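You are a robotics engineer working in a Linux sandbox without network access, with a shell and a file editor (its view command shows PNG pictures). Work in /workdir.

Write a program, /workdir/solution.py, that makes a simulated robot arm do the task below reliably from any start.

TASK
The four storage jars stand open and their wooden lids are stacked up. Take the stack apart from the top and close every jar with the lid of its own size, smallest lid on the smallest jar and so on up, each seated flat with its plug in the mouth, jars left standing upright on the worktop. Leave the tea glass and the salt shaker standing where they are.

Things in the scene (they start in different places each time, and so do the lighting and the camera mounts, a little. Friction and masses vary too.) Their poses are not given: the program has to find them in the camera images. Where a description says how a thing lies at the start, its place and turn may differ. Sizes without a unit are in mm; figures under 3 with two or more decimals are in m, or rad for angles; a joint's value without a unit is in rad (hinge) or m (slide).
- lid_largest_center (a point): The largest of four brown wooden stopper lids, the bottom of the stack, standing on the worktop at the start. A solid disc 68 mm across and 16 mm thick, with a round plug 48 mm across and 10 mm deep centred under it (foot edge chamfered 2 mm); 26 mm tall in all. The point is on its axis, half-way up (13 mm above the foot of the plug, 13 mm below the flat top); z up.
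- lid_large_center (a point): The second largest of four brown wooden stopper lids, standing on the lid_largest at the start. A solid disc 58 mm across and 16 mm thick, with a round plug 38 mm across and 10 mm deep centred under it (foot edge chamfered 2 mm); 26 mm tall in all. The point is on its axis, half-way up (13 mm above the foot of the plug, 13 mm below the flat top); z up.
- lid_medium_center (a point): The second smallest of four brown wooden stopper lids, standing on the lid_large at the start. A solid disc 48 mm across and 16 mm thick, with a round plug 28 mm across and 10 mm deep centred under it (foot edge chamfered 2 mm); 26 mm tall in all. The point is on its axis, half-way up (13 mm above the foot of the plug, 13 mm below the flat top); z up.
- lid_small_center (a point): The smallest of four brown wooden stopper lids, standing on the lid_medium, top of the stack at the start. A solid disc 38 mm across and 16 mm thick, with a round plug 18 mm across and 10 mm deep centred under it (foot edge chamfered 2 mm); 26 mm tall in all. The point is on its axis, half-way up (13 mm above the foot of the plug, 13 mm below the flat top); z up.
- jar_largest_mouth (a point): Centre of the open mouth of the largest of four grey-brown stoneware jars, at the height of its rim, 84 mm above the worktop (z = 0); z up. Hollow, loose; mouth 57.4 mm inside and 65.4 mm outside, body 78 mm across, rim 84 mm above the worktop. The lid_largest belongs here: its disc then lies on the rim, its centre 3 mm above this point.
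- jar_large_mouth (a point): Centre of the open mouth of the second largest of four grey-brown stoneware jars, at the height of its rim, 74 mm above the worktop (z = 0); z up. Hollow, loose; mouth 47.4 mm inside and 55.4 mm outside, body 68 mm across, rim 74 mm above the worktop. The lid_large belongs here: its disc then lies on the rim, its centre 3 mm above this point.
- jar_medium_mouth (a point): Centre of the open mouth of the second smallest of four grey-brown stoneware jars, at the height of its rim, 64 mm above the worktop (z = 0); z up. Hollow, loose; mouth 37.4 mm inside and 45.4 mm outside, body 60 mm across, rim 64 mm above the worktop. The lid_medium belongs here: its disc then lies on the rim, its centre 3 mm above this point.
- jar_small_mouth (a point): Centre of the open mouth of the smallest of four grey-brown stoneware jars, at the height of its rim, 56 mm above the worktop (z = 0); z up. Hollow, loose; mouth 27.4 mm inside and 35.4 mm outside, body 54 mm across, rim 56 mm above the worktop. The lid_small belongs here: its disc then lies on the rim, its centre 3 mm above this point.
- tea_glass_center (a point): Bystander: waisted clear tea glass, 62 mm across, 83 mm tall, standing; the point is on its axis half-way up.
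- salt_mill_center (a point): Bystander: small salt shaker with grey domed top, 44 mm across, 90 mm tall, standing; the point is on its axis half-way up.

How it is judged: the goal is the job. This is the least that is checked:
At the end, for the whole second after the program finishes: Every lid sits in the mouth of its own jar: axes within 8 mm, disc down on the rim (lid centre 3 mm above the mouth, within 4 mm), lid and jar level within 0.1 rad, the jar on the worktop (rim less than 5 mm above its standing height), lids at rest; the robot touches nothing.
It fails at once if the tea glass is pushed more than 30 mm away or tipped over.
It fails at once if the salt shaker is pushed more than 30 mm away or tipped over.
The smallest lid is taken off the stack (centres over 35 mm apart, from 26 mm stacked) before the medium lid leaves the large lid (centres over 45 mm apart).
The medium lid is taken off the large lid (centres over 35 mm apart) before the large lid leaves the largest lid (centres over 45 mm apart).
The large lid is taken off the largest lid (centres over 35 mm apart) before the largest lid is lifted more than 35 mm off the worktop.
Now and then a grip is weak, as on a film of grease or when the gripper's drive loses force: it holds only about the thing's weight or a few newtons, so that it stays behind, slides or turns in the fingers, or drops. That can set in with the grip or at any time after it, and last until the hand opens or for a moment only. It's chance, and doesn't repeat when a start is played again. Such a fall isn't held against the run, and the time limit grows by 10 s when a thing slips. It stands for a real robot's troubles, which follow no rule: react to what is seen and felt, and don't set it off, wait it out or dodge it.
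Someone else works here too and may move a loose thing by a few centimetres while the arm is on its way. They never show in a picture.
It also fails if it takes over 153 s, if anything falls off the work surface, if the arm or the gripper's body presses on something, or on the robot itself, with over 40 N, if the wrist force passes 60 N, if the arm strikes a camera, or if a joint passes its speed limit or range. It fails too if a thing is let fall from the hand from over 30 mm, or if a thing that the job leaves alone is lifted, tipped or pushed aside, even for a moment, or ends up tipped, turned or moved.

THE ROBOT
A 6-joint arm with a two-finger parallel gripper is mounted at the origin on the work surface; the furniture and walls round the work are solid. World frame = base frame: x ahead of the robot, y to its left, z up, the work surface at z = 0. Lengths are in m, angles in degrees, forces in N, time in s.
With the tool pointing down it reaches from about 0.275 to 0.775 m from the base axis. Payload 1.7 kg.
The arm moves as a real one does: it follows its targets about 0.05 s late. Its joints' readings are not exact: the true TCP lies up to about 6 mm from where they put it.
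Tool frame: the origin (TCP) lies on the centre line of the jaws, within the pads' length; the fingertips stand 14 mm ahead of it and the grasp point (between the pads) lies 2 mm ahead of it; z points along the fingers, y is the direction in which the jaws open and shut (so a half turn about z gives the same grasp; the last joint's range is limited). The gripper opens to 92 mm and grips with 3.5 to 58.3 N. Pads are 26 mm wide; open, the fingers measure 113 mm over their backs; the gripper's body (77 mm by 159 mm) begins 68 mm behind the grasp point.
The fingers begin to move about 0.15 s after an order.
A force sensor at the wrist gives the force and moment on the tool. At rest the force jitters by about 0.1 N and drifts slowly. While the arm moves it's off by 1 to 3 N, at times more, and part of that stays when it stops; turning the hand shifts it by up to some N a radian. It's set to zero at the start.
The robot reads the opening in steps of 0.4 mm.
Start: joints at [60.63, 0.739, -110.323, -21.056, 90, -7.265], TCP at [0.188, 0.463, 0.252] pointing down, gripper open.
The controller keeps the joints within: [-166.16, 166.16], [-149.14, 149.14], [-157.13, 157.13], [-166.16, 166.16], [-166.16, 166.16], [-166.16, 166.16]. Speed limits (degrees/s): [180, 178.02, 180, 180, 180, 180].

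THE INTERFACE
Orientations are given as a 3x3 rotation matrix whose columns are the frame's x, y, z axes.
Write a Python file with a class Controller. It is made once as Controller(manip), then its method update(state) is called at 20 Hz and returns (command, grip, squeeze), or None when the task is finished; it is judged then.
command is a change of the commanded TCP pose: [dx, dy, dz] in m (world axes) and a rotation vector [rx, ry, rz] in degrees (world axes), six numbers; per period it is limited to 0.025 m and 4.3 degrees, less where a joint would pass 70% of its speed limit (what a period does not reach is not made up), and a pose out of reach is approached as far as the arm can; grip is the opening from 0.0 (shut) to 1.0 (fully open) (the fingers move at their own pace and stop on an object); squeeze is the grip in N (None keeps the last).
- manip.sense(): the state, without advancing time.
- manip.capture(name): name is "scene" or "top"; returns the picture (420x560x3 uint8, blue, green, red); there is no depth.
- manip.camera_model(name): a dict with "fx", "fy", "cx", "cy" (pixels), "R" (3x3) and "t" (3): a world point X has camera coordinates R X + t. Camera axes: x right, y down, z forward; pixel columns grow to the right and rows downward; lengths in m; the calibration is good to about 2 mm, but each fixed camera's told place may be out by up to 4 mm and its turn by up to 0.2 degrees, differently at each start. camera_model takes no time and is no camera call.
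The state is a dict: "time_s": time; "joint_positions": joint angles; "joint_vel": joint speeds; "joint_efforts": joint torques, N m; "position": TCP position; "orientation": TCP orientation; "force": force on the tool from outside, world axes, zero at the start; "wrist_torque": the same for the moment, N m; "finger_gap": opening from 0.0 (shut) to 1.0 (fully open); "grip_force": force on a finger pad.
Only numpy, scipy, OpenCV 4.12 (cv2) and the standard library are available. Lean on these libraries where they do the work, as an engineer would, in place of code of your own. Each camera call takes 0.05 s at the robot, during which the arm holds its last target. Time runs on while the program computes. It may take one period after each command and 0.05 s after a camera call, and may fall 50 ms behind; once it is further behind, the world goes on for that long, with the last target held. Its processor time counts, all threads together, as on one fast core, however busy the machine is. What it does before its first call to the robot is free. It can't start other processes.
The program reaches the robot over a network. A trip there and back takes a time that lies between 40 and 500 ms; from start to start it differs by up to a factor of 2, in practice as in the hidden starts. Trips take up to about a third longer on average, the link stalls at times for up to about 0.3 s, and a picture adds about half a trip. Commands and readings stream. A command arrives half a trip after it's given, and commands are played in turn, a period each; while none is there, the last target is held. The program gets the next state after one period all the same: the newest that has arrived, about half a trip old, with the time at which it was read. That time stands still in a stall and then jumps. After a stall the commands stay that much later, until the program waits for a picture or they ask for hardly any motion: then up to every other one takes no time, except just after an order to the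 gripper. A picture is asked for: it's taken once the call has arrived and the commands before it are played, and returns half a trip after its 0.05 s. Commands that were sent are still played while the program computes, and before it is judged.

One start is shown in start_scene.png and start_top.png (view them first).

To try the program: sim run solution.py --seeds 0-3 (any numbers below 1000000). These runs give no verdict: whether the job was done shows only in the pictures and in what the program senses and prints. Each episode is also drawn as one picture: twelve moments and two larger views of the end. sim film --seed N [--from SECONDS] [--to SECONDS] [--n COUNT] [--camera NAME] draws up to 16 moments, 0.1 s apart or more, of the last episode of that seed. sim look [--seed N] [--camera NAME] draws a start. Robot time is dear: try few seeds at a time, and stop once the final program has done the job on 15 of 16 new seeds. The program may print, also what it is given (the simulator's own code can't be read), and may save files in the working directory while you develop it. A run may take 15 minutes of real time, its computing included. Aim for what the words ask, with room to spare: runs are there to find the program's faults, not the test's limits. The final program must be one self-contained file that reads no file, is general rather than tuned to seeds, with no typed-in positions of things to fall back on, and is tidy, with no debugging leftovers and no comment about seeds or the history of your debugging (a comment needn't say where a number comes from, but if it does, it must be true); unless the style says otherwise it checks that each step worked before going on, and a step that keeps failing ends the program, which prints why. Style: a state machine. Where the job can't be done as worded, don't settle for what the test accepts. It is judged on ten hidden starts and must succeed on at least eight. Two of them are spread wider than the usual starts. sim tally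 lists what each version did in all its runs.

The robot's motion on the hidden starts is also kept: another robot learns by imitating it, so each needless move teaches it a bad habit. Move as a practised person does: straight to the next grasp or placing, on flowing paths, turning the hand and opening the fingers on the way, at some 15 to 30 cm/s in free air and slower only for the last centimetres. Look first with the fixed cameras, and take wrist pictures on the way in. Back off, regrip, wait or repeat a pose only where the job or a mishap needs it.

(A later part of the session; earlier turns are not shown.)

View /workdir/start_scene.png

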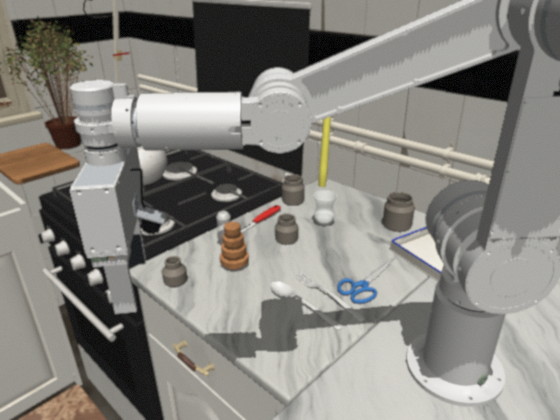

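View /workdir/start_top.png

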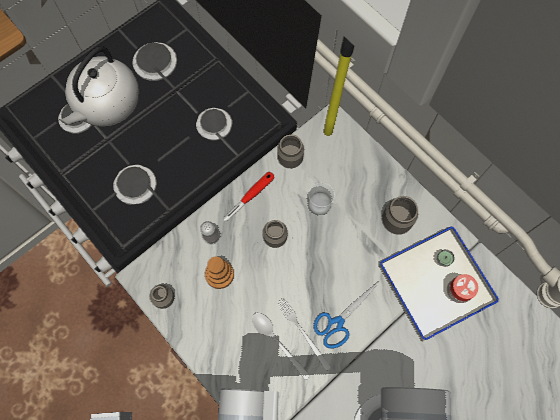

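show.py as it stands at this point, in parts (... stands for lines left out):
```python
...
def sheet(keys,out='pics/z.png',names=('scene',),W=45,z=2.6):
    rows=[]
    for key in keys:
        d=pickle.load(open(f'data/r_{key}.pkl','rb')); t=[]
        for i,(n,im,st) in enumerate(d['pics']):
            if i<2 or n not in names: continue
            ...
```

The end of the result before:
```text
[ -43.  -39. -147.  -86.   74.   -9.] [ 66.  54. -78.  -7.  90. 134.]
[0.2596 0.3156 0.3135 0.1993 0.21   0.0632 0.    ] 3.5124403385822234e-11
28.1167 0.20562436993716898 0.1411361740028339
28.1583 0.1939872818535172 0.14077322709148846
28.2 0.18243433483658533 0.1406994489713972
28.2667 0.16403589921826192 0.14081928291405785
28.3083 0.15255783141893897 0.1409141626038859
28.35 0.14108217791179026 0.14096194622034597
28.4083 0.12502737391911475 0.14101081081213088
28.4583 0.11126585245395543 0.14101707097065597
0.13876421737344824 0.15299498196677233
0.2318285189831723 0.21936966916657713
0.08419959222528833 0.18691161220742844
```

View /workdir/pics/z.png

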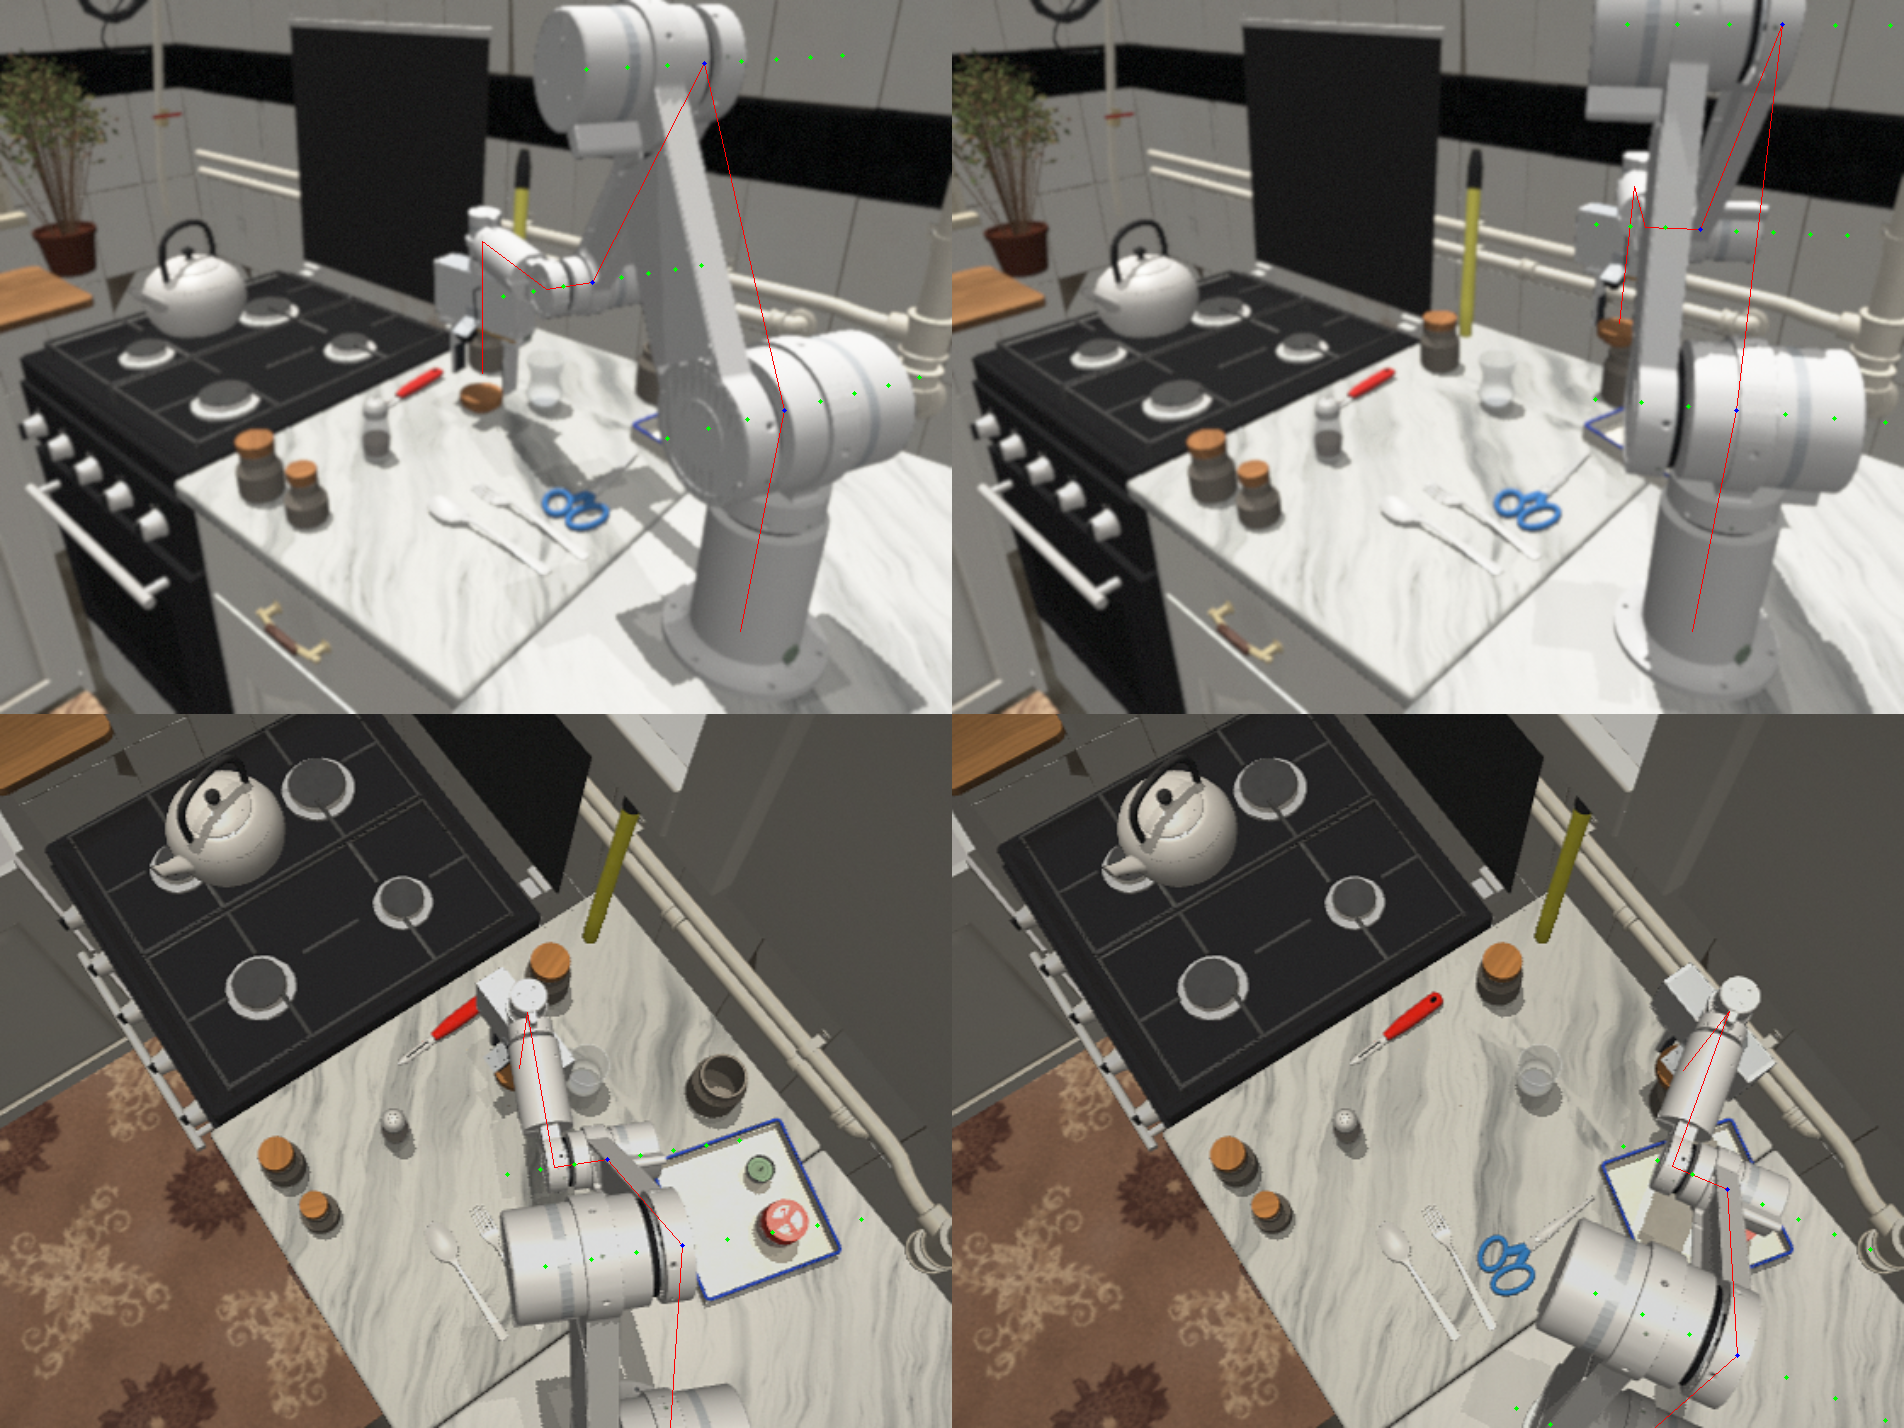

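```bash
cd /workdir; cat > solution.py <<'E'
"""Close four jars with the lids from a stack, working from the top of the stack down.

Jars and lids are found by matching drawn models to the two fixed cameras' pictures. A Kalman
filter ties the cameras and the arm together. For each lid the state machine runs

    approach -> grasp -> carry -> seat -> release

and its other states deal with things that are hidden, moved, dropped or badly seated.
"""
import itertools
from collections import Counter
from dataclasses import dataclass, field

import cv2
import numpy as np
from scipy.ndimage import convolve1d
from scipy.optimize import approx_fprime, least_squares
from scipy.spatial.transform import Rotation

cv2.setNumThreads(1)

PERIOD = 0.05
UP = np.array([0.0, 0.0, 1.0])
FLAT = np.array([1.0, 1.0, 0.0])

# Lids and jars, smallest first.
NAMES = ("small", "medium", "large", "largest")
LID_R = (0.019, 0.024, 0.029, 0.034)
PLUG_R = (0.009, 0.014, 0.019, 0.024)
MOUTH_R = (0.0137, 0.0187, 0.0237, 0.0287)
JAR_R = (0.027, 0.030, 0.034, 0.039)
JAR_H = (0.056, 0.064, 0.074, 0.084)
LID_H = 0.026
PLUG_H = 0.010
DISC = 0.005                    # middle of the disc above the lid's centre
SEAT = 0.003                    # centre of a seated lid above the mouth
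PLAY = 0.0047                   # radial play of a plug in its mouth

# The workplace: the part of the worktop that is searched, and the wall on the right.
REGION = ((0.28, 0.76), (-0.40, 0.42))
WALL_NORMAL = np.array([-0.270, 0.963, 0.0])
WALL_OFFSET = 0.473
WALL_PIPES = (0.036, 0.138, 0.214)      # how far they stand out, their lowest and highest point

# The robot.
SHOULDER_H, UPPER_ARM, FOREARM, WRIST_LINK, WRIST_SIDE, TOOL = 0.2596, 0.3156, 0.3135, 0.1993, 0.0632, 0.21
FULL_GAP = 0.092
GRIP_DEPTH = 0.0105             # middle of a gripped disc ahead of the TCP
SQUEEZE = 20.0
TOUCH = 2.5                     # rise of the wrist force that counts as contact
SPEED, ACCELERATION, TURN_RATE = 0.28, 0.9, np.radians(75)
YAWS = np.radians(np.arange(-130, 111, 8.0))
SEAT_LEAN, TABLE_LEAN = np.radians(25), np.radians(47)      # most the hand may lean there

FOUND, HIDDEN, MISSING = "found", "hidden", "missing"
LOOSE, HELD, SEATED, LOST = "loose", "held", "seated", "lost"


class GiveUp(Exception):
    """A step keeps failing."""


def unit(v):
    return v / (np.linalg.norm(v, axis=-1, keepdims=True) + 1e-12)


def apart(p, q):
    """Horizontal distance."""
    return np.hypot(p[0] - q[0], p[1] - q[1])


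def wrap(angle):
    return (angle + np.pi) % (2 * np.pi) - np.pi


def in_region(p):
    return all(low < c < high for c, (low, high) in zip(p, REGION))


# ---------------------------------------------------------------- shapes
# A shape is a list of cone sections (radius, height, radius, height, grey level), bottom up.

def jar_shape(k):
    body, neck, mouth, h = JAR_R[k], MOUTH_R[k] + 0.004, MOUTH_R[k], JAR_H[k]
    return [(body, -h, body, -0.026, 0.38), (body, -0.026, neck, -0.012, 0.55),
            (neck, -0.012, neck, 0, 0.38), (neck, 0, neck, 0, 0.66), (mouth, 0, mouth, 0, 0.36)]


def lid_shape(k):
    disc, plug = LID_R[k] - 0.0003, PLUG_R[k] - 0.0003
    return [(plug - 0.001, -0.0127, plug, -0.003, 1.0), (disc, -0.0027, disc, 0.0127, 1.0)]


SHAKER = [(0.021, 0, 0.020, 0.034, 0.45), (0.020, 0.034, 0.017, 0.066, 0.6), (0.018, 0.070, 0.015, 0.090, 1.0)]
GLASS = [(0.031, 0, 0.031, 0.083, 1.0)]
CIRCLE = np.exp(2j * np.pi * np.arange(32) / 32)


@dataclass(eq=False)
class Solid:
    """A solid of revolution."""
    shape: list
    at: np.ndarray
    axis: np.ndarray = field(default_factory=UP.copy)

    def hulls(self):
        """The points of each section."""
        x, y, z = self.axis
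        u = unit(np.array([0.0, z, -y]) if abs(x) < 0.9 else np.array([-z, 0.0, x]))
        ring = np.outer(CIRCLE.real, u) + np.outer(CIRCLE.imag, np.cross(self.axis, u))
        return [self.at + np.vstack([r0 * ring + z0 * self.axis, r1 * ring + z1 * self.axis])
                for r0, z0, r1, z1, _ in self.shape]

    def extent(self):
        """Radius, bottom and top of the upright cylinder round the solid."""
        points = np.vstack(self.hulls())
        return np.linalg.norm((points - self.at)[:, :2], axis=1).max(), points[:, 2].min(), points[:, 2].max()


def hulls_of(solids):
    return [hull for solid in solids for hull in solid.hulls()]


def jar_at(k, place):
    return Solid(jar_shape(k), np.array([place[0], place[1], JAR_H[k]]))


def stack_at(place):
    return [Solid(lid_shape(k), np.array([place[0], place[1], LID_H * (3.5 - k)])) for k in range(4)]


# ---------------------------------------------------------------- the robot's geometry

def attitude(yaw, lean):
    """Tool pointing down with its x axis at the azimuth yaw, then leant about the jaw axis."""
    return Rotation.from_euler("ZXY", np.stack(np.broadcast_arrays(yaw, np.pi, lean), -1)).as_matrix()


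def held_axis(twist):
    """A held lid's axis in the tool frame. It is upright when the hand leans by twist."""
    return np.array([np.sin(twist), 0.0, -np.cos(twist)])


def hand_boxes(gap):
    """Two fingers, body, camera bracket and wrist as (low, high) corners in the tool frame."""
    half = gap / 2
    return [((-0.013, half, -0.066), (0.013, half + 0.0105, 0.014)),
            ((-0.013, -half - 0.0105, -0.066), (0.013, -half, 0.014)),
            ((-0.026, -0.080, -0.172), (0.026, 0.080, -0.066)),
            ((-0.066, -0.025, -0.120), (-0.026, 0.025, -0.070)),
            ((-0.030, -0.030, -0.260), (0.030, 0.030, -0.172))]


def hand_points(gap):
    """Points on the hand's surface in the tool frame."""
    parts = []
    for low, high in hand_boxes(gap):
        axes = [np.linspace(a, b, 2 + int((b - a) / step)) for a, b, step in zip(low, high, (0.016, 0.016, 0.035))]
        grid = np.stack(np.meshgrid(*axes), -1).reshape(-1, 3)
        parts.append(grid[((grid == low) | (grid == high)).any(1)])
    return np.vstack(parts)


def wrist_of(p, R):
    """Axis of the pitch joints, direction of the wrist link, and the place of joint 4."""
    centre = p - TOOL * R[..., 2]
    azimuth = (np.arctan2(centre[..., 1], centre[..., 0])
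               - np.arcsin(WRIST_SIDE / np.linalg.norm(centre[..., :2], axis=-1).clip(0.07)))
    side = np.stack([-np.sin(azimuth), np.cos(azimuth), 0 * azimuth], -1)
    link = unit(np.cross(R[..., 2], side))
    return side, link, centre - WRIST_LINK * link - WRIST_SIDE * side


def workable(p, R):
    """Whether the arm can take the poses within its reach and range, its wrist above the jars."""
    side, link, joint = wrist_of(p, R)
    reach = np.linalg.norm(joint - SHOULDER_H * UP, axis=-1)
    last_joint = np.arccos((link * R[..., 0]).sum(-1).clip(-1, 1))
    return ((reach > 0.135) & (reach < 0.61) & (joint[..., 2] > 0.15) & (last_joint < np.radians(155))
            & (joint @ WALL_NORMAL + WALL_OFFSET > 0.11))


def robot_hulls(p, R, gap):
    """Convex hulls of the hand and the arm."""
    side, link, joint = wrist_of(p, R)
    shoulder = SHOULDER_H * UP
    reach, ahead = np.linalg.norm(joint - shoulder), unit(joint - shoulder)
    along = (UPPER_ARM ** 2 - FOREARM ** 2 + reach ** 2) / (2 * reach)
    elbow = shoulder + along * ahead + np.sqrt(max(UPPER_ARM ** 2 - along ** 2, 0)) * np.cross(ahead, side)

    def drum(centre, radius, start, end, axis=side):
        return Solid([(radius, start, radius, end, 0)], centre, axis).hulls()[0]

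    arm = [drum(shoulder, 0.060, -SHOULDER_H, 0, UP), drum(shoulder, 0.064, -0.105, 0.092),
           np.vstack([drum(shoulder, 0.060, 0.048, 0.090), drum(elbow, 0.050, 0.048, 0.090)]),
           drum(elbow, 0.060, -0.022, 0.155),
           np.vstack([drum(elbow, 0.050, -0.015, 0.015), drum(joint, 0.036, -0.015, 0.015)]),
           drum(joint, 0.038, -0.065, 0.085), drum(joint + WRIST_SIDE * side, 0.035, 0, WRIST_LINK, link)]
    return arm + [p + np.array(list(itertools.product(*zip(*box)))) @ R.T for box in hand_boxes(gap)]


# ---------------------------------------------------------------- vision

class Camera:
    def __init__(self, model):
        self.model = model
        self.R, self.t = np.array(model["R"]), np.array(model["t"])
        self.f = np.array([model["fx"], model["fy"]])
        self.c = np.array([model["cx"], model["cy"]])
        self.origin = -self.R.T @ self.t

    def corrected(self, error):
        turn = cv2.Rodrigues(error[:3])[0]
        return Camera({**self.model, "R": turn @ self.R, "t": turn @ self.t + error[3:]})

    def project(self, points):
        p = points @ self.R.T + self.t
        return self.f * p[..., :2] / p[..., 2:] + self.c

    def on_plane(self, pixel, z):
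        ray = self.R.T @ np.append((pixel - self.c) / self.f, 1.0)
        return self.origin + ray * (z - self.origin[2]) / ray[2]

    def miss(self, pixel, point):
        """How far right of and below the point the pixel lies, in metres at the point's distance."""
        return (pixel - self.project(point)) / self.f * (self.R[2] @ point + self.t[2])

    def frame(self, hulls, margin):
        """Corner and size of the window round the hulls."""
        px = self.project(np.vstack(hulls))
        corner = np.floor(px.min(0)).astype(int) - margin
        return corner, np.ceil(px.max(0)).astype(int) + margin + 1 - corner

    def paint(self, hulls, corner, size, values=None, ground=0.0, scale=4):
        """Draw convex hulls, in order, into a window of the picture."""
        canvas = np.full((size[1] * scale, size[0] * scale), ground, np.float32)
        for points, value in zip(hulls, values or itertools.repeat(1.0)):
            px = (self.project(points) - corner + 0.5) * scale - 0.5
            cv2.fillConvexPoly(canvas, cv2.convexHull(np.round(px * 16).astype(np.int32)), value, shift=4)
        return cv2.resize(canvas, tuple(size), interpolation=cv2.INTER_AREA)

    def unhidden(self, hidden, corner, size):
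        return 1 - cv2.dilate(self.paint(hidden, corner, size, scale=1), np.ones((3, 3)))

    def exposure(self, solids, hidden):
        """Share of the solids' image that nothing hides."""
        hulls = hulls_of(solids)
        window = self.frame(hulls, 1)
        image = self.paint(hulls, *window, scale=1)
        return (image * self.unhidden(hidden, *window)).sum() / image.sum()


def crop(image, corner, size):
    shift = np.float32([[1, 0, -corner[0]], [0, 1, -corner[1]]])
    return cv2.warpAffine(image, shift, tuple(size), flags=cv2.INTER_NEAREST, borderMode=cv2.BORDER_REPLICATE)


def edge_field(image, knee):
    """Saturated gradient (two channels) and the same with its angle doubled, which has no sign."""
    x, y = cv2.Scharr(image, -1, 1, 0, scale=1 / 32), cv2.Scharr(image, -1, 0, 1, scale=1 / 32)
    length = cv2.magnitude(x, y) + 1e-6
    gain = 1 / cv2.sqrt(length * length + knee ** 2)
    return cv2.merge([x * gain, y * gain, (x * x - y * y) * gain / length, 2 * x * y * gain / length])


@dataclass
class Sighting:
    pixel: np.ndarray
    cov: np.ndarray
    quality: float              # about 1 when every expected edge is there
    visible: float              # share of the edges that nothing hides


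class Picture:
    """One camera picture. Jars are matched in its "grey" edges, lids in its "wood" edges."""

    def __init__(self, name, image, camera):
        self.name, self.camera = name, camera
        self.blur = 0.7 if name == "top" else 1.1
        grid = np.stack(np.meshgrid(np.linspace(0.35, 0.6, 20), np.linspace(-0.25, 0.25, 30), [0.0]), -1)
        u, v = camera.project(grid.reshape(-1, 3)).round().astype(int).T
        samples = image[v, u].astype(np.float32)
        worktop = np.median(samples[samples.sum(1) >= np.median(samples.sum(1))], axis=0)
        planes = cv2.split(cv2.GaussianBlur(image.astype(np.float32), (0, 0), 0.6))
        b, g, r = (plane / level + 0.02 for plane, level in zip(planes, worktop))
        self.grey = (b + g + r) / 3
        self.red, self.yellow = np.log(r / g), np.log(g / b)
        hue = (r - g) / np.maximum(r - b, 0.05)
        self.wood = ((self.red + self.yellow > 0.27) & (abs(hue - 0.56) < 0.18) & (r - b > 0.07)).astype(np.float32)
        self.not_wood = np.maximum(b - 0.8 * (r - b), 0)        # near zero on wood, lit or shaded

    def edges(self, channel, corner, size):
        if channel == "grey":
            return edge_field(np.sqrt(crop(self.grey, corner, size)), 0.025)
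        near_wood = cv2.blur(cv2.dilate(crop(self.wood, corner, size), np.ones((7, 7))), (3, 3))
        return edge_field(-crop(self.not_wood, corner, size), 0.09) * near_wood[..., None]

    def wood_cover(self, corner, size):
        """The share of each pixel that shows wood."""
        wood = cv2.morphologyEx(crop(self.wood, corner, size), cv2.MORPH_OPEN, np.ones((3, 3)))
        level, near, far = crop(self.not_wood, corner, size), np.ones((3, 3)), np.ones((5, 5))
        high, low = cv2.dilate(level, far), cv2.erode(level, far)
        border = (cv2.dilate(wood, near) > cv2.erode(wood, far)) & (high - low > 0.08)
        return np.where(border, (high - level) / (high - low + 1e-6), wood)

    def draw(self, hulls, corner, size, values=None, ground=0.0):
        return cv2.GaussianBlur(self.camera.paint(hulls, corner, size, values, ground), (0, 0), self.blur)

    def match(self, solids, channel, reach, hidden=()):
        """Score of the solids' edges at every shift up to reach pixels, and what it was made from."""
        hulls = hulls_of(solids)
        corner, size = self.camera.frame(hulls, 4)
        outline = self.draw(hulls, corner, size)
        if channel == "wood":
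            template, unsigned = edge_field(outline, 0.25), 0.0
        else:       # what lies behind the outline may be lighter or darker than the solid
            greys = [section[-1] for solid in solids for section in solid.shape]
            template = edge_field(np.sqrt(self.draw(hulls, corner, size, greys, 1.0)), 0.05)
            unsigned = 0.75 * np.clip(8 - 8 * outline, 0, 1)[..., None]
        whole = (template[..., :2] ** 2).sum()
        template *= self.camera.unhidden(hidden, corner, size)[..., None]
        normals = template[..., :2].copy()
        shown = (normals ** 2).sum() + 1e-6
        template[..., :2] *= 1 - unsigned
        template[..., 2:] *= unsigned
        edges = self.edges(channel, corner - reach, size + 2 * reach)
        return cv2.matchTemplate(edges, template, cv2.TM_CCORR) / shown, template, edges, normals, shown / whole

    def find(self, solids, channel, reach, hidden=()):
        """Where the first solid's reference point is seen, near where it is expected."""
        score, template, edges, normals, visible = self.match(solids, channel, reach, hidden)
        inner = score[1:-1, 1:-1]
        v, u = np.add(np.unravel_index(inner.argmax(), inner.shape), 1)
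        dv, du = np.gradient(score[v - 1:v + 2, u - 1:u + 2])
        mixed = (du[2, 1] - du[0, 1]) / 2
        curvature = np.array([[2 * (du[1, 2] - du[1, 1]), mixed], [mixed, 2 * (dv[2, 1] - dv[1, 1])]])
        fraction = np.linalg.pinv(-curvature) @ [du[1, 1], dv[1, 1]]
        pixel = self.camera.project(solids[0].at) + (u - reach, v - reach) + np.clip(fraction, -1, 1)
        support = np.maximum((template * edges[v:v + len(template), u:u + template.shape[1]]).sum(2), 0)
        normals = unit(normals.reshape(-1, 2))
        cov = 4.0 * np.linalg.inv(normals.T @ (support.reshape(-1, 1) * normals) + 0.01 * np.eye(2))
        return Sighting(pixel, cov + 0.25 ** 2 * np.eye(2), float(score[v, u]), float(visible))

    def candidates(self, build, channel, count):
        """The best matches (quality, reference point) on the worktop for the solids build(place)."""
        reach, peaks = 60, []
        for place in itertools.product(np.linspace(*REGION[0], 5)[1::2], np.linspace(*REGION[1], 11)[1::2]):
            solids = build(place)
            score = self.match(solids, channel, reach)[0]
            best = (score == cv2.dilate(score, np.ones((15, 15)))) & (score > max(0.5 * score.max(), 0.1))
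            anchor = self.camera.project(solids[0].at) - reach
            peaks += [(score[v, u], anchor + (u, v)) for v, u in np.argwhere(best)]
        z, places = solids[0].at[2], []
        for _, pixel in sorted(peaks, key=lambda peak: -peak[0]):
            p = self.camera.on_plane(pixel, z)
            if in_region(p) and all(apart(p, q) > 0.025 for q in places):
                places.append(p)
                if len(places) == count:
                    break
        seen = [self.find(build(p), channel, 4) for p in places]
        return sorted([(s.quality, self.camera.on_plane(s.pixel, z)) for s in seen], key=lambda c: -c[0])

    def plan_view(self, image, z):
        """The image on a 2 mm grid over the worktop at height z, and that grid's x and y."""
        x, y = np.meshgrid(np.arange(*REGION[0], 0.002), np.arange(*REGION[1], 0.002))
        px = self.camera.project(np.dstack([x, y, np.full_like(x, z)])).astype(np.float32)
        return cv2.remap(image, px, None, cv2.INTER_LINEAR), x, y

    def find_glass(self, taken):
        """The glass shows as a thin light ring over a bluish patch."""
        radius = 0.002 * np.hypot(*np.mgrid[-25:26, -25:26])
        ring, inside, around = np.exp(-((radius - 0.030) / 0.0015) ** 2), radius < 0.025, abs(radius - 0.043) < 0.007
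        ridge = (self.grey - cv2.medianBlur(self.grey, 5)) / (cv2.blur(self.grey, (9, 9)) + 0.3)
        rim = self.plan_view(np.clip(ridge / 0.015, -1, 1), 0.083)[0]
        blue = self.plan_view(np.clip(-(self.red + self.yellow) / 0.04, -0.25, 1), 0.035)[0]
        light, x, y = self.plan_view(cv2.blur(self.grey, (21, 21)), 0.0)
        score = (cv2.filter2D(rim, -1, ring / ring.sum())
                 + cv2.filter2D(blue, -1, inside / inside.sum() - around / around.sum())) * (light > 0.55)
        for p in taken:
            score[apart((x, y), p) < 0.05] = 0
        return np.array([x.flat[score.argmax()], y.flat[score.argmax()], 0.0])

    def find_gas_pipe(self):
        """The upright yellow pipe, as a list of at most one solid."""
        mask = ((self.yellow > 0.4) & (self.red < 0.15) & (self.grey > 0.15)).astype(np.uint8)
        count, labels, stats, _ = cv2.connectedComponentsWithStats(mask)
        if count < 2 or stats[1:, cv2.CC_STAT_AREA].max() < 200:
            return []
        pixels = np.argwhere(labels == 1 + stats[1:, cv2.CC_STAT_AREA].argmax())[:, ::-1]
        points = np.array([self.camera.on_plane(pixel, 0.0) for pixel in pixels])
        distance = np.linalg.norm(points - self.camera.origin, axis=1)
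        return [Solid([(0.013, 0, 0.013, 0.42, 1.0)], points[distance < distance.min() + 0.011].mean(0))]

    def bare_spots(self, radius):
        """Places with nothing but plain worktop within the radius."""
        sharp = cv2.morphologyEx(self.grey, cv2.MORPH_GRADIENT, np.ones((3, 3))) > 0.14
        plain = ~sharp & (self.grey > 0.55) & (abs(self.red + self.yellow) < 0.08)
        plain, x, y = self.plan_view(plain.astype(np.uint8), 0.0)
        room = 0.002 * cv2.distanceTransform(np.pad(plain, 1), cv2.DIST_L2, 5)[1:-1, 1:-1]
        return np.dstack([x, y, 0 * x])[::8, ::8][room[::8, ::8] > radius]

    def stray_wood(self, known):
        """Pixels at the middle of the lid-sized patches of wood that the known hulls don't explain."""
        wood = self.wood * self.camera.unhidden(known, np.zeros(2), self.wood.shape[::-1])
        wood = cv2.morphologyEx(wood, cv2.MORPH_OPEN, np.ones((3, 3))).astype(np.uint8)
        _, _, stats, centres = cv2.connectedComponentsWithStats(wood)
        return [centre for centre, area in zip(centres[1:], stats[1:, cv2.CC_STAT_AREA]) if 30 < area < 1800]


class LidFit:
    """Fits a lid's outline, in any pose near a given place, to the wood seen in some pictures."""

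    AXES = [UP, -UP] + [np.array([np.sin(tilt) * c.real, np.sin(tilt) * c.imag, np.cos(tilt)])
                        for tilt in np.radians([38, 90]) for c in CIRCLE[::4]]

    def __init__(self, k, place, views, other_lids):
        """views holds pairs of a picture and the hulls that may hide the lid in it."""
        self.shape, self.place, self.views = lid_shape(k), place, []
        for picture, hidden in views:
            window = picture.camera.frame(Solid(self.shape, place).hulls(), 14)
            self.views.append((picture, window, picture.wood_cover(*window),
                               picture.draw(hulls_of(other_lids), *window), picture.camera.unhidden(hidden, *window)))

    def misfit(self, hulls):
        """Drawn minus seen wood; wood that is drawn where it may be hidden is no fault."""
        parts = []
        for picture, window, seen, others, free in self.views:
            excess = np.maximum(picture.draw(hulls, *window), others) - seen
            parts.append(np.minimum(excess, excess * free).ravel())
        return np.concatenate(parts)

    def refine(self, lid, floor, slack):
        """The best pose near the lid's, resting within slack of the floor, and its cost."""
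        across = np.linalg.svd(lid.axis[None])[2][1:]

        def posed(q):       # in units of 1 mm and 0.05 rad
            return Solid(self.shape, lid.at + 0.001 * q[:3], unit(lid.axis + 0.05 * q[3:] @ across))

        def residual(q):
            hulls = posed(q).hulls()
            bottom = min(hull[:, 2].min() for hull in hulls)
            return np.concatenate([self.misfit(hulls), [(bottom - floor) / slack], 0.05 * q])

        result = least_squares(residual, np.zeros(5), lambda q: approx_fprime(q, residual, 0.6),
                               method="lm", x_scale=1.0, ftol=0.01, xtol=0.01, max_nfev=10)
        return posed(result.x), 2 * result.cost

    def search(self, floor, slack):
        """The best pose of all, and the share of its image that it explains."""
        starts = []
        for axis in self.AXES:
            lid = Solid(self.shape, self.place * FLAT, axis)
            lid.at = lid.at + (floor - lid.extent()[1]) * UP - 0.003 * axis * FLAT
            starts.append(lid)
        others = sorted(starts[2:], key=lambda lid: (self.misfit(lid.hulls()) ** 2).sum())
        lid, cost = min((self.refine(lid, floor, slack) for lid in starts[:2] + others[:4]), key=lambda fit: fit[1])
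        area = sum((picture.draw(lid.hulls(), *window) * free * (1 - known)).sum()
                   for picture, window, _, known, free in self.views)
        gain = (self.misfit([]) ** 2).sum() - cost
        return lid, gain if gain > 0.4 * area else 0.0


# ---------------------------------------------------------------- estimation

class Estimate:
    """One Kalman filter over the cameras' errors, the arm's error and the places of the things.

    ("jar", k) and ("lid", k) are x and y; "held" is the held lid's centre in the tool frame.
    """

    def __init__(self, cameras):
        self.told = cameras
        camera_sigma = [0.0016] * 3 + [0.0025] * 3
        sigmas = {"top": camera_sigma, "scene": camera_sigma,
                  "arm": [0.0025, 0.004, 0.002, 0.004, 0.006, 0.002, 0.006], "held": [1.0] * 3,
                  **{key: [1.0] * 2 for key in itertools.product(("jar", "lid"), range(4))}}
        ends = np.cumsum([len(s) for s in sigmas.values()])
        self.part = {key: slice(end - len(s), end) for (key, s), end in zip(sigmas.items(), ends)}
        self.P = np.diag(np.concatenate(list(sigmas.values())) ** 2)
        self.x = np.zeros(len(self.P))

    def __getitem__(self, key):
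        return self.x[self.part[key]].copy()

    def reset(self, key, mean, sigma):
        part = self.part[key]
        self.x[part] = mean
        self.P[part, :] = self.P[:, part] = 0
        self.loosen(key, sigma)

    def loosen(self, key, sigma, shift=0.0):
        part = self.part[key]
        self.x[part] += shift
        self.P[part, part] += np.eye(part.stop - part.start) * np.square(sigma)

    def camera(self, name):
        return self.told[name].corrected(self[name])

    def arm_error(self, p):
        """True TCP minus its reading. Joint offsets act alike at every azimuth."""
        a, radius = self["arm"], np.hypot(p[0], p[1])
        c, s, r = p[0] / radius, p[1] / radius, radius - 0.52
        around, outward = a[0] + a[1] * r, a[2] + a[3] * r + a[4] * (p[2] - 0.09)
        return np.array([c * outward - s * around, s * outward + c * around, a[5] + a[6] * r])

    def held_centre(self, p, R):
        return p + self.arm_error(p) + R @ self["held"]

    def update(self, predict, measured, cov, gate=np.inf):
        """Fuse a measurement unless it is more than gate deviations off; says whether it was fused."""
        mean, expected = self.x, np.atleast_1d(predict())

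        def predict_at(x):
            self.x = x
            return predict()

        H = np.atleast_2d(approx_fprime(mean, predict_at, 1e-6))
        self.x = mean
        S, innovation = H @ self.P @ H.T + cov, measured - expected
        if innovation @ np.linalg.solve(S, innovation) > gate ** 2:
            return False
        gain = np.linalg.solve(S, H @ self.P).T
        self.x = mean + gain @ innovation
        self.P = self.P - gain @ S @ gain.T
        return True

    def see(self, picture, point, sighting, gate=np.inf):
        """Fuse a sighting of point(), and bring the picture's camera up to date."""
        fused = self.update(lambda: self.camera(picture.name).project(point()), sighting.pixel, sighting.cov, gate)
        picture.camera = self.camera(picture.name)
        return fused


@dataclass
class Lid:
    """What is believed of a lid. Lids that are stacked share the key of the lowest."""
    key: tuple
    z: float
    axis: np.ndarray = field(default_factory=UP.copy)
    status: str = LOOSE


# ---------------------------------------------------------------- paths

def clearance(points, solids):
    """Least distance of each set of points (..., n, 3) from the wall, its pipes and the solids."""
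    out, low, high = WALL_PIPES
    wall, (x, y, z) = points @ WALL_NORMAL + WALL_OFFSET, np.moveaxis(points, -1, 0)
    distance = np.minimum(wall, np.maximum(wall - out, np.maximum(low - z, z - high)))
    low, high = np.array([x.min(), y.min()]) - 0.06, np.array([x.max(), y.max()]) + 0.06
    for solid in solids:
        if (low < solid.at[:2]).all() and (solid.at[:2] < high).all():
            radius, _, top = solid.extent()
            sideways = np.sqrt((x - solid.at[0]) ** 2 + (y - solid.at[1]) ** 2) - radius
            distance = np.minimum(distance, np.maximum(sideways, z - top))
    return distance.min(-1)


def rounded(corners, radius):
    """Evenly spaced points along a polyline with its corners rounded."""
    points, t = [corners[0]], np.linspace(0, 1, 30)[:, None]
    for i in range(1, len(corners) - 1):
        before, corner, after = corners[i - 1:i + 2]
        back = min(radius, np.linalg.norm(before - corner) * (0.7 if i == 1 else 0.5))
        ahead = min(radius, np.linalg.norm(after - corner) * (0.9 if i == len(corners) - 2 else 0.5))
        a, b = corner + back * unit(before - corner), corner + ahead * unit(after - corner)
        points.extend((1 - t) ** 2 * a + 2 * t * (1 - t) * corner + t ** 2 * b)
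    points = np.array(points + [corners[-1]])
    s = np.append(0, np.cumsum(np.linalg.norm(np.diff(points, axis=0), axis=1)))
    even = np.linspace(0, s[-1], max(int(s[-1] / 0.002), 12))
    return np.column_stack([np.interp(even, s, c) for c in points.T])


def timed(poses, speed):
    """One pose (x, y, z, yaw, lean) per period, within the speed and acceleration limits."""
    ds = np.linalg.norm(np.diff(poses[:, :3], axis=0), axis=1).mean() + 1e-7
    bend = np.linalg.norm(np.gradient(np.gradient(poses[:, :3], axis=0), axis=0), axis=1) / ds ** 2
    turn = np.linalg.norm(np.gradient(poses[:, 3:], axis=0), axis=1) / ds
    v = np.minimum(speed, np.minimum(np.sqrt(1.5 * ACCELERATION / (bend + 1e-6)), TURN_RATE / (turn + 1e-6)))
    v[0] = v[-1] = 0
    for order in (range(len(v)), range(len(v) - 1, -1, -1)):
        for i, j in itertools.pairwise(order):
            v[j] = min(v[j], np.sqrt(v[i] ** 2 + 2 * ACCELERATION * ds))
    t = np.append(0, np.cumsum(2 * ds / (v[1:] + v[:-1])))
    count = int(np.ceil(t[-1] / PERIOD))
    samples = np.column_stack([np.interp(np.arange(-1, count + 3) * t[-1] / count, t, c) for c in poses.T])
    return convolve1d(samples, [0.14, 0.23, 0.26, 0.23, 0.14], axis=0, mode="nearest")


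def best_aim(aim, struck, depth):
    """Where the mouth most likely takes the plug, given the places at which it did not."""
    grid = np.dstack(np.meshgrid(*[np.arange(-20, 21) * 0.001] * 2, [0.0])).reshape(41, 41, 3)
    chance = np.exp(-0.5 * ((grid @ depth / 0.0035) ** 2 + (grid @ np.cross(UP, depth) / 0.0022) ** 2))
    for p in struck:
        chance[np.linalg.norm((aim + grid - p) * FLAT, axis=-1) < PLAY + 0.0005] *= 0.02
    fits = np.maximum(PLAY + 0.001 - np.linalg.norm(grid, axis=-1), 0)
    return aim + grid.reshape(-1, 3)[cv2.filter2D(chance, -1, fits, borderType=cv2.BORDER_CONSTANT).argmax()]


# ---------------------------------------------------------------- what is known of the scene

class World:
    """Beliefs about the things, and how pictures change them."""

    def __init__(self, cameras):
        self.est = Estimate(cameras)
        self.lids = [Lid(("lid", 3), LID_H * (3.5 - k)) for k in range(4)]
        self.bystanders, self.fixtures = [], []
        self.twist = 0.0            # of the held lid, see held_axis
        self.hand = None            # TCP reading, orientation and gap when the last picture was taken

    def having(self, *statuses):
        return [k for k, lid in enumerate(self.lids) if lid.status in statuses]

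    def jar(self, k):
        return jar_at(k, self.est["jar", k])

    def lid(self, k):
        lid = self.lids[k]
        if lid.status == SEATED:
            return Solid(lid_shape(k)[1:], self.jar(k).at + SEAT * UP)
        if lid.status == HELD:
            p, R, _ = self.hand
            return Solid(lid_shape(k), self.est.held_centre(p, R), R @ held_axis(self.twist))
        return Solid(lid_shape(k), np.append(self.est[lid.key], lid.z), lid.axis)

    def heap(self, k):
        """Lid k and the lids it is stacked on."""
        return [self.lid(j) for j in self.having(LOOSE) if j >= k and self.lids[j].key == self.lids[k].key]

    def things(self):
        return ([self.jar(k) for k in range(4)] + [self.lid(k) for k in self.having(LOOSE, SEATED)]
                + self.bystanders + self.fixtures)

    def hiding(self, camera, point, hand=None):
        """Hulls of the robot and of the things that may stand between the camera and the point."""
        p, R, gap = hand or self.hand
        limit = apart(point, camera.origin) - 0.03
        nearer = [s for s in self.things()
                  if s.shape is not GLASS and apart(s.at, point) < 0.25 and apart(s.at, camera.origin) < limit]
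        return robot_hulls(p + self.est.arm_error(p), R, gap) + hulls_of(nearer)

    def survey(self, top, scene):
        """Find everything in the first pictures."""
        options = [top.candidates(lambda place: [jar_at(k, place)], "grey", 5) for k in range(4)]
        choices = [choice for choice in itertools.product(*options)
                   if all(apart(a[1], b[1]) > 0.05 for a, b in itertools.combinations(choice, 2))]
        jars = max(choices, key=lambda choice: sum(quality for quality, _ in choice), default=None)
        if jars is None or min(quality for quality, _ in jars) < 0.5:
            raise GiveUp("the four jars were not all found")
        stacks = top.candidates(stack_at, "wood", 4)
        if not stacks or stacks[0][0] < 0.5:
            raise GiveUp("the stack of lids was not found")
        taken = [p for _, p in jars] + [stacks[0][1]]
        for key, p in zip([("jar", k) for k in range(4)] + [("lid", 3)], taken):
            self.est.reset(key, p[:2], 0.02)
        shakers = top.candidates(lambda place: [Solid(SHAKER, np.append(place[:2], 0.0))], "grey", 10)
        self.bystanders = [Solid(SHAKER, p) for _, p in shakers if all(apart(p, q) > 0.05 for q in taken)][:1]
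        self.bystanders.append(Solid(GLASS, top.find_glass(taken + [s.at for s in self.bystanders])))
        self.fixtures = top.find_gas_pipe()
        for picture in (top, scene):
            self.track_heap(picture, 0)
            for k in range(4):
                self.track_jar(picture, k, fuse=True)

    def track(self, picture, key, solids, channel, hidden, fuse):
        """Look for solids where they should be. Only the top camera may re-place them if they have moved."""
        at = solids[0].at
        hidden = hidden + self.hiding(picture.camera, at)

        def point():
            return np.append(self.est[key], at[2])

        seen = picture.find(solids, channel, 8, hidden)
        if seen.visible < 0.25:
            return HIDDEN
        if seen.quality > 0.42:
            in_place = abs(seen.pixel - picture.camera.project(at)).max() < 1.6
            if (fuse and self.est.see(picture, point, seen, 4.0)) or in_place:
                return FOUND
        if picture.name == "top":
            seen = picture.find(solids, channel, 30, hidden)
            place = picture.camera.on_plane(seen.pixel, at[2])
            free = all(apart(s.at, place) > 0.04 for s in self.things() if apart(s.at, at) > 0.015)
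            if seen.quality > 0.65 and seen.visible > 0.35 and free:
                self.est.reset(key, place[:2], 0.02)
                self.est.see(picture, point, seen)
                return FOUND
        return MISSING

    def track_jar(self, picture, k, fuse=False):
        lids = [self.lid(j) for j in self.having(HELD, SEATED) if j == k or self.lids[j].status == HELD]
        return self.track(picture, ("jar", k), [self.jar(k)], "grey", hulls_of(lids), fuse)

    def track_heap(self, picture, k):
        self.est.loosen(self.lids[k].key, 0.001)
        return self.track(picture, self.lids[k].key, self.heap(k), "wood", [], fuse=True)

    def track_held(self, scene, k):
        """Measure the held lid, allowing for its having turned or slid; returns the sighting or None."""
        p, R, _ = self.hand
        lid = self.lid(k)
        hidden, disc = self.hiding(scene.camera, lid.at), lid.at + DISC * lid.axis

        def sighting(twist):
            axis = R @ held_axis(twist)
            return scene.find([Solid(lid.shape, disc - DISC * axis, axis)], "wood", 9, hidden)

        seen = sighting(self.twist)
        if seen.visible < 0.2:
            return None
        turned, twist = max(((sighting(twist), twist) for twist in self.twist + np.radians([-36, -24, -12, 12, 24, 36])),
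                            key=lambda trial: trial[0].quality)
        if turned.quality > seen.quality + 0.15:
            self.est.loosen("held", [0.002, 0, 0.002], DISC * (held_axis(self.twist) - held_axis(twist)))
            seen, self.twist = turned, twist
        if seen.quality < 0.4:
            return None
        seen.cov = seen.cov + np.diag([0.0, 0.8]) ** 2
        if not self.est.see(scene, lambda: self.est.held_centre(p, R), seen, 3.5):
            self.est.loosen("held", [0.002, 0.001, 0.006])
            self.est.see(scene, lambda: self.est.held_centre(p, R), seen)
        return seen

    def fit(self, pictures, k, place, more_hidden=()):
        views = [(picture, self.hiding(picture.camera, place) + list(more_hidden)) for picture in pictures]
        return LidFit(k, place, views, [self.lid(j) for j in self.having(LOOSE, SEATED) if j != k])

    def rests_as_believed(self, pictures, k):
        """Whether lid k's outline bears out its believed pose; None if it can't be seen."""
        lid = self.lid(k)
        pictures = [picture for picture in pictures
                    if picture.camera.exposure([lid], self.hiding(picture.camera, lid.at)) > 0.6]
        if not pictures:
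            return None
        seated = self.lids[k].status == SEATED
        fit = self.fit(pictures, k, lid.at)
        fit.shape = lid.shape
        seen, cost = fit.refine(lid, lid.extent()[1], 0.002)
        area = sum(picture.draw(lid.hulls(), *window).sum() for picture, window, *_ in fit.views)
        gain = (fit.misfit([]) ** 2).sum() - cost
        tilt = np.arccos(min(seen.axis @ lid.axis, 1.0))
        print("   rests", k, [p.name for p in pictures], ((seen.at - lid.at) * 1000).round(1), round(np.degrees(tilt), 1), round(gain / area, 2))
        return True

    def find_lid(self, top, scene, k):
        """Search the worktop, the jars' mouths and the other lids for lid k, in any pose."""
        known = [self.lid(j) for j in self.having(LOOSE, SEATED)]
        trials = [(self.lid(j).at + LID_H * UP, self.lid(j).extent()[2], 0.001, [])
                  for j in self.having(LOOSE) if j > k][:1]
        for pixel in top.stray_wood(hulls_of(known)):
            place = top.camera.on_plane(pixel, 0.018)
            if in_region(place):
                trials.append((place, 0.0, 0.0007, []))
            for j in range(4):
                jar, place = self.jar(j), top.camera.on_plane(pixel, JAR_H[j] + 0.010)
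                if apart(place, jar.at) < JAR_R[j]:
                    trials.append((place, JAR_H[j] - 0.007, 0.004, jar.hulls()))
        fits = [(*self.fit((top, scene), k, place, hidden).search(floor, slack), floor)
                for place, floor, slack, hidden in trials]
        lid, gain, floor = max(fits, key=lambda fit: fit[1], default=(None, 0.0, 0.0))
        if not gain:
            raise GiveUp(f"the {NAMES[k]} lid is nowhere to be seen within reach")
        print("   found", k, lid.at.round(4), lid.axis.round(2), round(gain), floor, len(trials))
        return lid


class Controller:
    pass
E
cat > t5.py <<'E'
import pickle,numpy as np,cv2,sys,time,glob
from solution import *
H=lambda st:(st['position'],st['orientation'],st['finger_gap']*FULL_GAP)
for key in '79012716 79244759 83132862 78865048 72908771 81149465 77206125 81437250'.split():
  d=pickle.load(open(f'data/r_{key}.pkl','rb')); w=World({n:Camera(c) for n,c in d['cams'].items()})
  def pic(i):
    n,im,st=d['pics'][i]; w.hand=H(st); return Picture(n,im,w.est.camera(n))
  t=time.process_time(); w.survey(pic(0),pic(1)); print(key,'survey',round(time.process_time()-t,2))
  w.rests_as_believed([pic(0),pic(1)],0); w.rests_as_believed([pic(1)],0)
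  N=len(d['pics'])
  for l in w.lids: l.status=SEATED
  if N>20:
    P=[pic(N-1),pic(N-2)]
    print([w.track_jar(p,k) for p in P for k in range(4)])
    for k in range(4):
      t=time.process_time()
      w.rests_as_believed(P,k); w.rests_as_believed(P[:1],k); w.rests_as_believed(P[1:],k)
    print(time.process_time()-t)
  else:
    for k in range(4): w.rests_as_believed([pic(N-1)],k)
E
python3 t5.py
```

```text
79012716 survey 0.73
   rests 0 ['top', 'scene'] [-0.2  0.9 -0.1] 3.1 0.23
   rests 0 ['scene'] [-0.6  1.5 -0.2] 1.8 0.47
['found', 'found', 'found', 'found', 'found', 'found', 'found', 'found']
   rests 0 ['top', 'scene'] [1.2 0.4 0.7] 4.8 0.83
   rests 0 ['top'] [1.9 1.7 5. ] 15.9 0.9
   rests 0 ['scene'] [-0.3  0.6  1.3] 5.2 0.76
   rests 1 ['top'] [ 3.5 -0.4  0.2] 1.1 0.9
   rests 1 ['top'] [ 3.5 -0.4  0.2] 1.1 0.9
   rests 2 ['top', 'scene'] [ 2.6 -0.3  2.8] 4.8 0.93
   rests 2 ['top'] [ 2.7 -0.7  0.3] 1.1 0.93
   rests 2 ['scene'] [ 5.2 -0.   1.7] 3.5 0.95
   rests 3 ['top', 'scene'] [-1.2 -1.7  1.3] 2.8 0.89
   rests 3 ['top'] [-2.3 -1.6  3.1] 5.7 0.92
   rests 3 ['scene'] [ 2.9 -1.2  0.1] 1.0 0.85
0.06612915099999972
79244759 survey 0.79
   rests 0 ['top', 'scene'] [-0.1 -0.1  0.3] 2.3 0.28
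   rests 0 ['scene'] [-0.3 -0.   0.2] 0.9 0.52
['found', 'found', 'found', 'found', 'found', 'found', 'found', 'found']
   rests 0 ['top', 'scene'] [-0.2  1.1  1. ] 5.1 0.83
   rests 0 ['top'] [0.2 2.6 3.6] 11.5 0.9
   rests 0 ['scene'] [-2.1  1.3  2. ] 6.6 0.78
   rests 1 ['top', 'scene'] [0.2 0.8 1.7] 2.5 0.87
   rests 1 ['top'] [-0.2  1.1  1. ] 3.4 0.91
   rests 1 ['scene'] [2.5 0.1 1.1] 2.5 0.83
   rests 2 ['top', 'scene'] [-0.1  0.3  1. ] 2.7 0.87
   rests 2 ['top'] [0.4 0.2 0.3] 1.6 0.92
   rests 2 ['scene'] [0.1 0.1 1. ] 2.7 0.79
   rests 3 ['top', 'scene'] [-2.1  2.8  0.9] 2.9 0.92
   rests 3 ['top'] [-2.4  3.2  2.1] 4.0 0.94
   rests 3 ['scene'] [-2.1  3.   1. ] 3.0 0.9
0.06262068899999962
83132862 survey 0.74
   rests 0 ['top', 'scene'] [0.3 0.7 0.3] 3.5 0.24
   rests 0 ['scene'] [-0.8  0.8  0.4] 3.8 0.47
['found', 'found', 'found', 'found', 'found', 'found', 'found', 'found']
   rests 0 ['top', 'scene'] [-0.3  1.1  1.7] 4.9 0.82
   rests 0 ['top'] [-0.7  0.1  2.7] 9.3 0.91
   rests 0 ['scene'] [-0.4  0.3  1.4] 5.0 0.71
   rests 1 ['top', 'scene'] [2.3 0.8 1.9] 2.7 0.91
   rests 1 ['top'] [2.  1.  1.4] 3.3 0.94
   rests 1 ['scene'] [4.8 0.8 0.8] 1.7 0.87
   rests 2 ['top'] [-0.5 -0.6  2.4] 6.1 0.95
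   rests 2 ['top'] [-0.5 -0.6  2.4] 6.1 0.95
   rests 3 ['top', 'scene'] [-3.9  2.   1.6] 2.0 0.9
   rests 3 ['top'] [-3.4  1.3  0.2] 1.0 0.93
   rests 3 ['scene'] [-2.4  0.8  0.7] 1.6 0.82
0.07074403200000035
78865048 survey 0.77
   rests 0 ['top', 'scene'] [-1.3 -1.2  0.9] 8.2 0.28
   rests 0 ['scene'] [-0.8 -1.4  0.9] 5.1 0.58
['found', 'found', 'found', 'found', 'found', 'found', 'found', 'found']
   rests 0 ['top', 'scene'] [-1.3  0.5  0.4] 3.0 0.85
   rests 0 ['top'] [-1.5 -0.8  3.6] 10.5 0.95
   rests 0 ['scene'] [-2.5  0.9  1. ] 4.0 0.76
   rests 1 ['top', 'scene'] [-1.1 -0.3  0.9] 2.8 0.85
   rests 1 ['top'] [-1.   0.6  3. ] 8.5 0.91
   rests 1 ['scene'] [-1.2 -0.7  0.8] 2.6 0.75
   rests 2 ['top', 'scene'] [-1.5 -1.3  1.2] 2.6 0.87
   rests 2 ['top'] [-1.1 -1.5  0.5] 1.6 0.9
   rests 2 ['scene'] [ 0.5 -2.2  0.6] 2.2 0.8
   rests 3 ['top', 'scene'] [-0.1 -0.9  2.9] 3.4 0.91
   rests 3 ['top'] [-1.5 -0.3  5.7] 9.7 0.93
   rests 3 ['scene'] [ 3.3 -2.   1.4] 1.6 0.9
0.06927171300000001
72908771 survey 0.89
   rests 0 ['top', 'scene'] [-1.7 -0.4  0.1] 2.3 0.22
   rests 0 ['scene'] [-0.7 -1.   0. ] 1.4 0.49
['found', 'found', 'found', 'found', 'found', 'found', 'found', 'found']
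   rests 0 ['top', 'scene'] [-0.7  2.8  2.5] 11.5 0.81
   rests 0 ['top'] [-1.   2.1  4.4] 14.7 0.84
   rests 0 ['scene'] [-1.2  4.4  3. ] 9.2 0.8
   rests 1 ['top', 'scene'] [-1.5  0.6  2.1] 6.2 0.86
   rests 1 ['top'] [-1.1  1.9  5.5] 13.9 0.89
   rests 1 ['scene'] [-1.3  0.6  1.7] 5.2 0.84
   rests 2 ['top', 'scene'] [ 0.5 -0.   1.2] 1.5 0.82
   rests 2 ['top'] [ 1.  -0.2 -0.1] 1.2 0.82
   rests 2 ['scene'] [ 0.8 -0.9  1.1] 2.1 0.82
   rests 3 ['top', 'scene'] [-0.5  1.   1.3] 3.2 0.88
   rests 3 ['top'] [ 0.2  1.3 -0.7] 1.1 0.9
   rests 3 ['scene'] [0.1 0.6 1. ] 2.4 0.85
0.07728976500000062
81149465 survey 0.76
   rests 0 ['top', 'scene'] [ 1.4 -0.1  0.9] 5.2 0.31
   rests 0 ['scene'] [ 1.9 -0.5  0.6] 4.9 0.62
['found', 'found', 'found', 'found', 'found', 'found', 'found', 'found']
   rests 0 ['top', 'scene'] [2.2 0.8 0.8] 2.7 0.84
   rests 0 ['top'] [2.5 0.8 0.2] 2.4 0.92
   rests 0 ['scene'] [1.7 1.3 1.1] 3.8 0.77
   rests 1 ['top'] [ 1.2  0.3 -0.1] 0.9 0.92
   rests 1 ['top'] [ 1.2  0.3 -0.1] 0.9 0.92
   rests 2 ['top', 'scene'] [-0.2  0.5  2.6] 4.1 0.89
   rests 2 ['top'] [-0.4 -0.4  1.5] 3.8 0.92
   rests 2 ['scene'] [0.7 2.  3.1] 5.9 0.84
   rests 3 ['top'] [4.2 4.8 3.9] 7.7 0.89
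   rests 3 ['top'] [4.2 4.8 3.9] 7.7 0.89
0.07278583399999938
77206125 survey 0.81
   rests 0 ['top', 'scene'] [ 1.5 -0.4  1.6] 11.1 0.32
   rests 0 ['scene'] [0.1 0.5 2.3] 14.4 0.65
   rests 0 ['scene'] [-1.3  2.   0.5] 2.5 0.71
   rests 1 ['scene'] [ 0.7 -0.1 -0.5] 1.9 0.76
   rests 2 ['scene'] [3.  1.  0.7] 1.7 0.84
   rests 3 ['scene'] [-8.9  7.9  3.7] 7.7 0.69
81437250 survey 0.81
   rests 0 ['top', 'scene'] [ 0.2  2.4 -0.2] 1.3 0.22
   rests 0 ['scene'] [ 0.8  1.9 -0.4] 1.5 0.46
   rests 0 ['scene'] [-0.3  0.2 -0.5] 1.4 0.68
   rests 1 ['scene'] [-1.   1.6  1.3] 3.5 0.74
   rests 2 ['scene'] [2.2 2.  0.9] 1.5 0.89
   rests 3 ['scene'] [-1.3  1.3  0.6] 2.6 0.86
```

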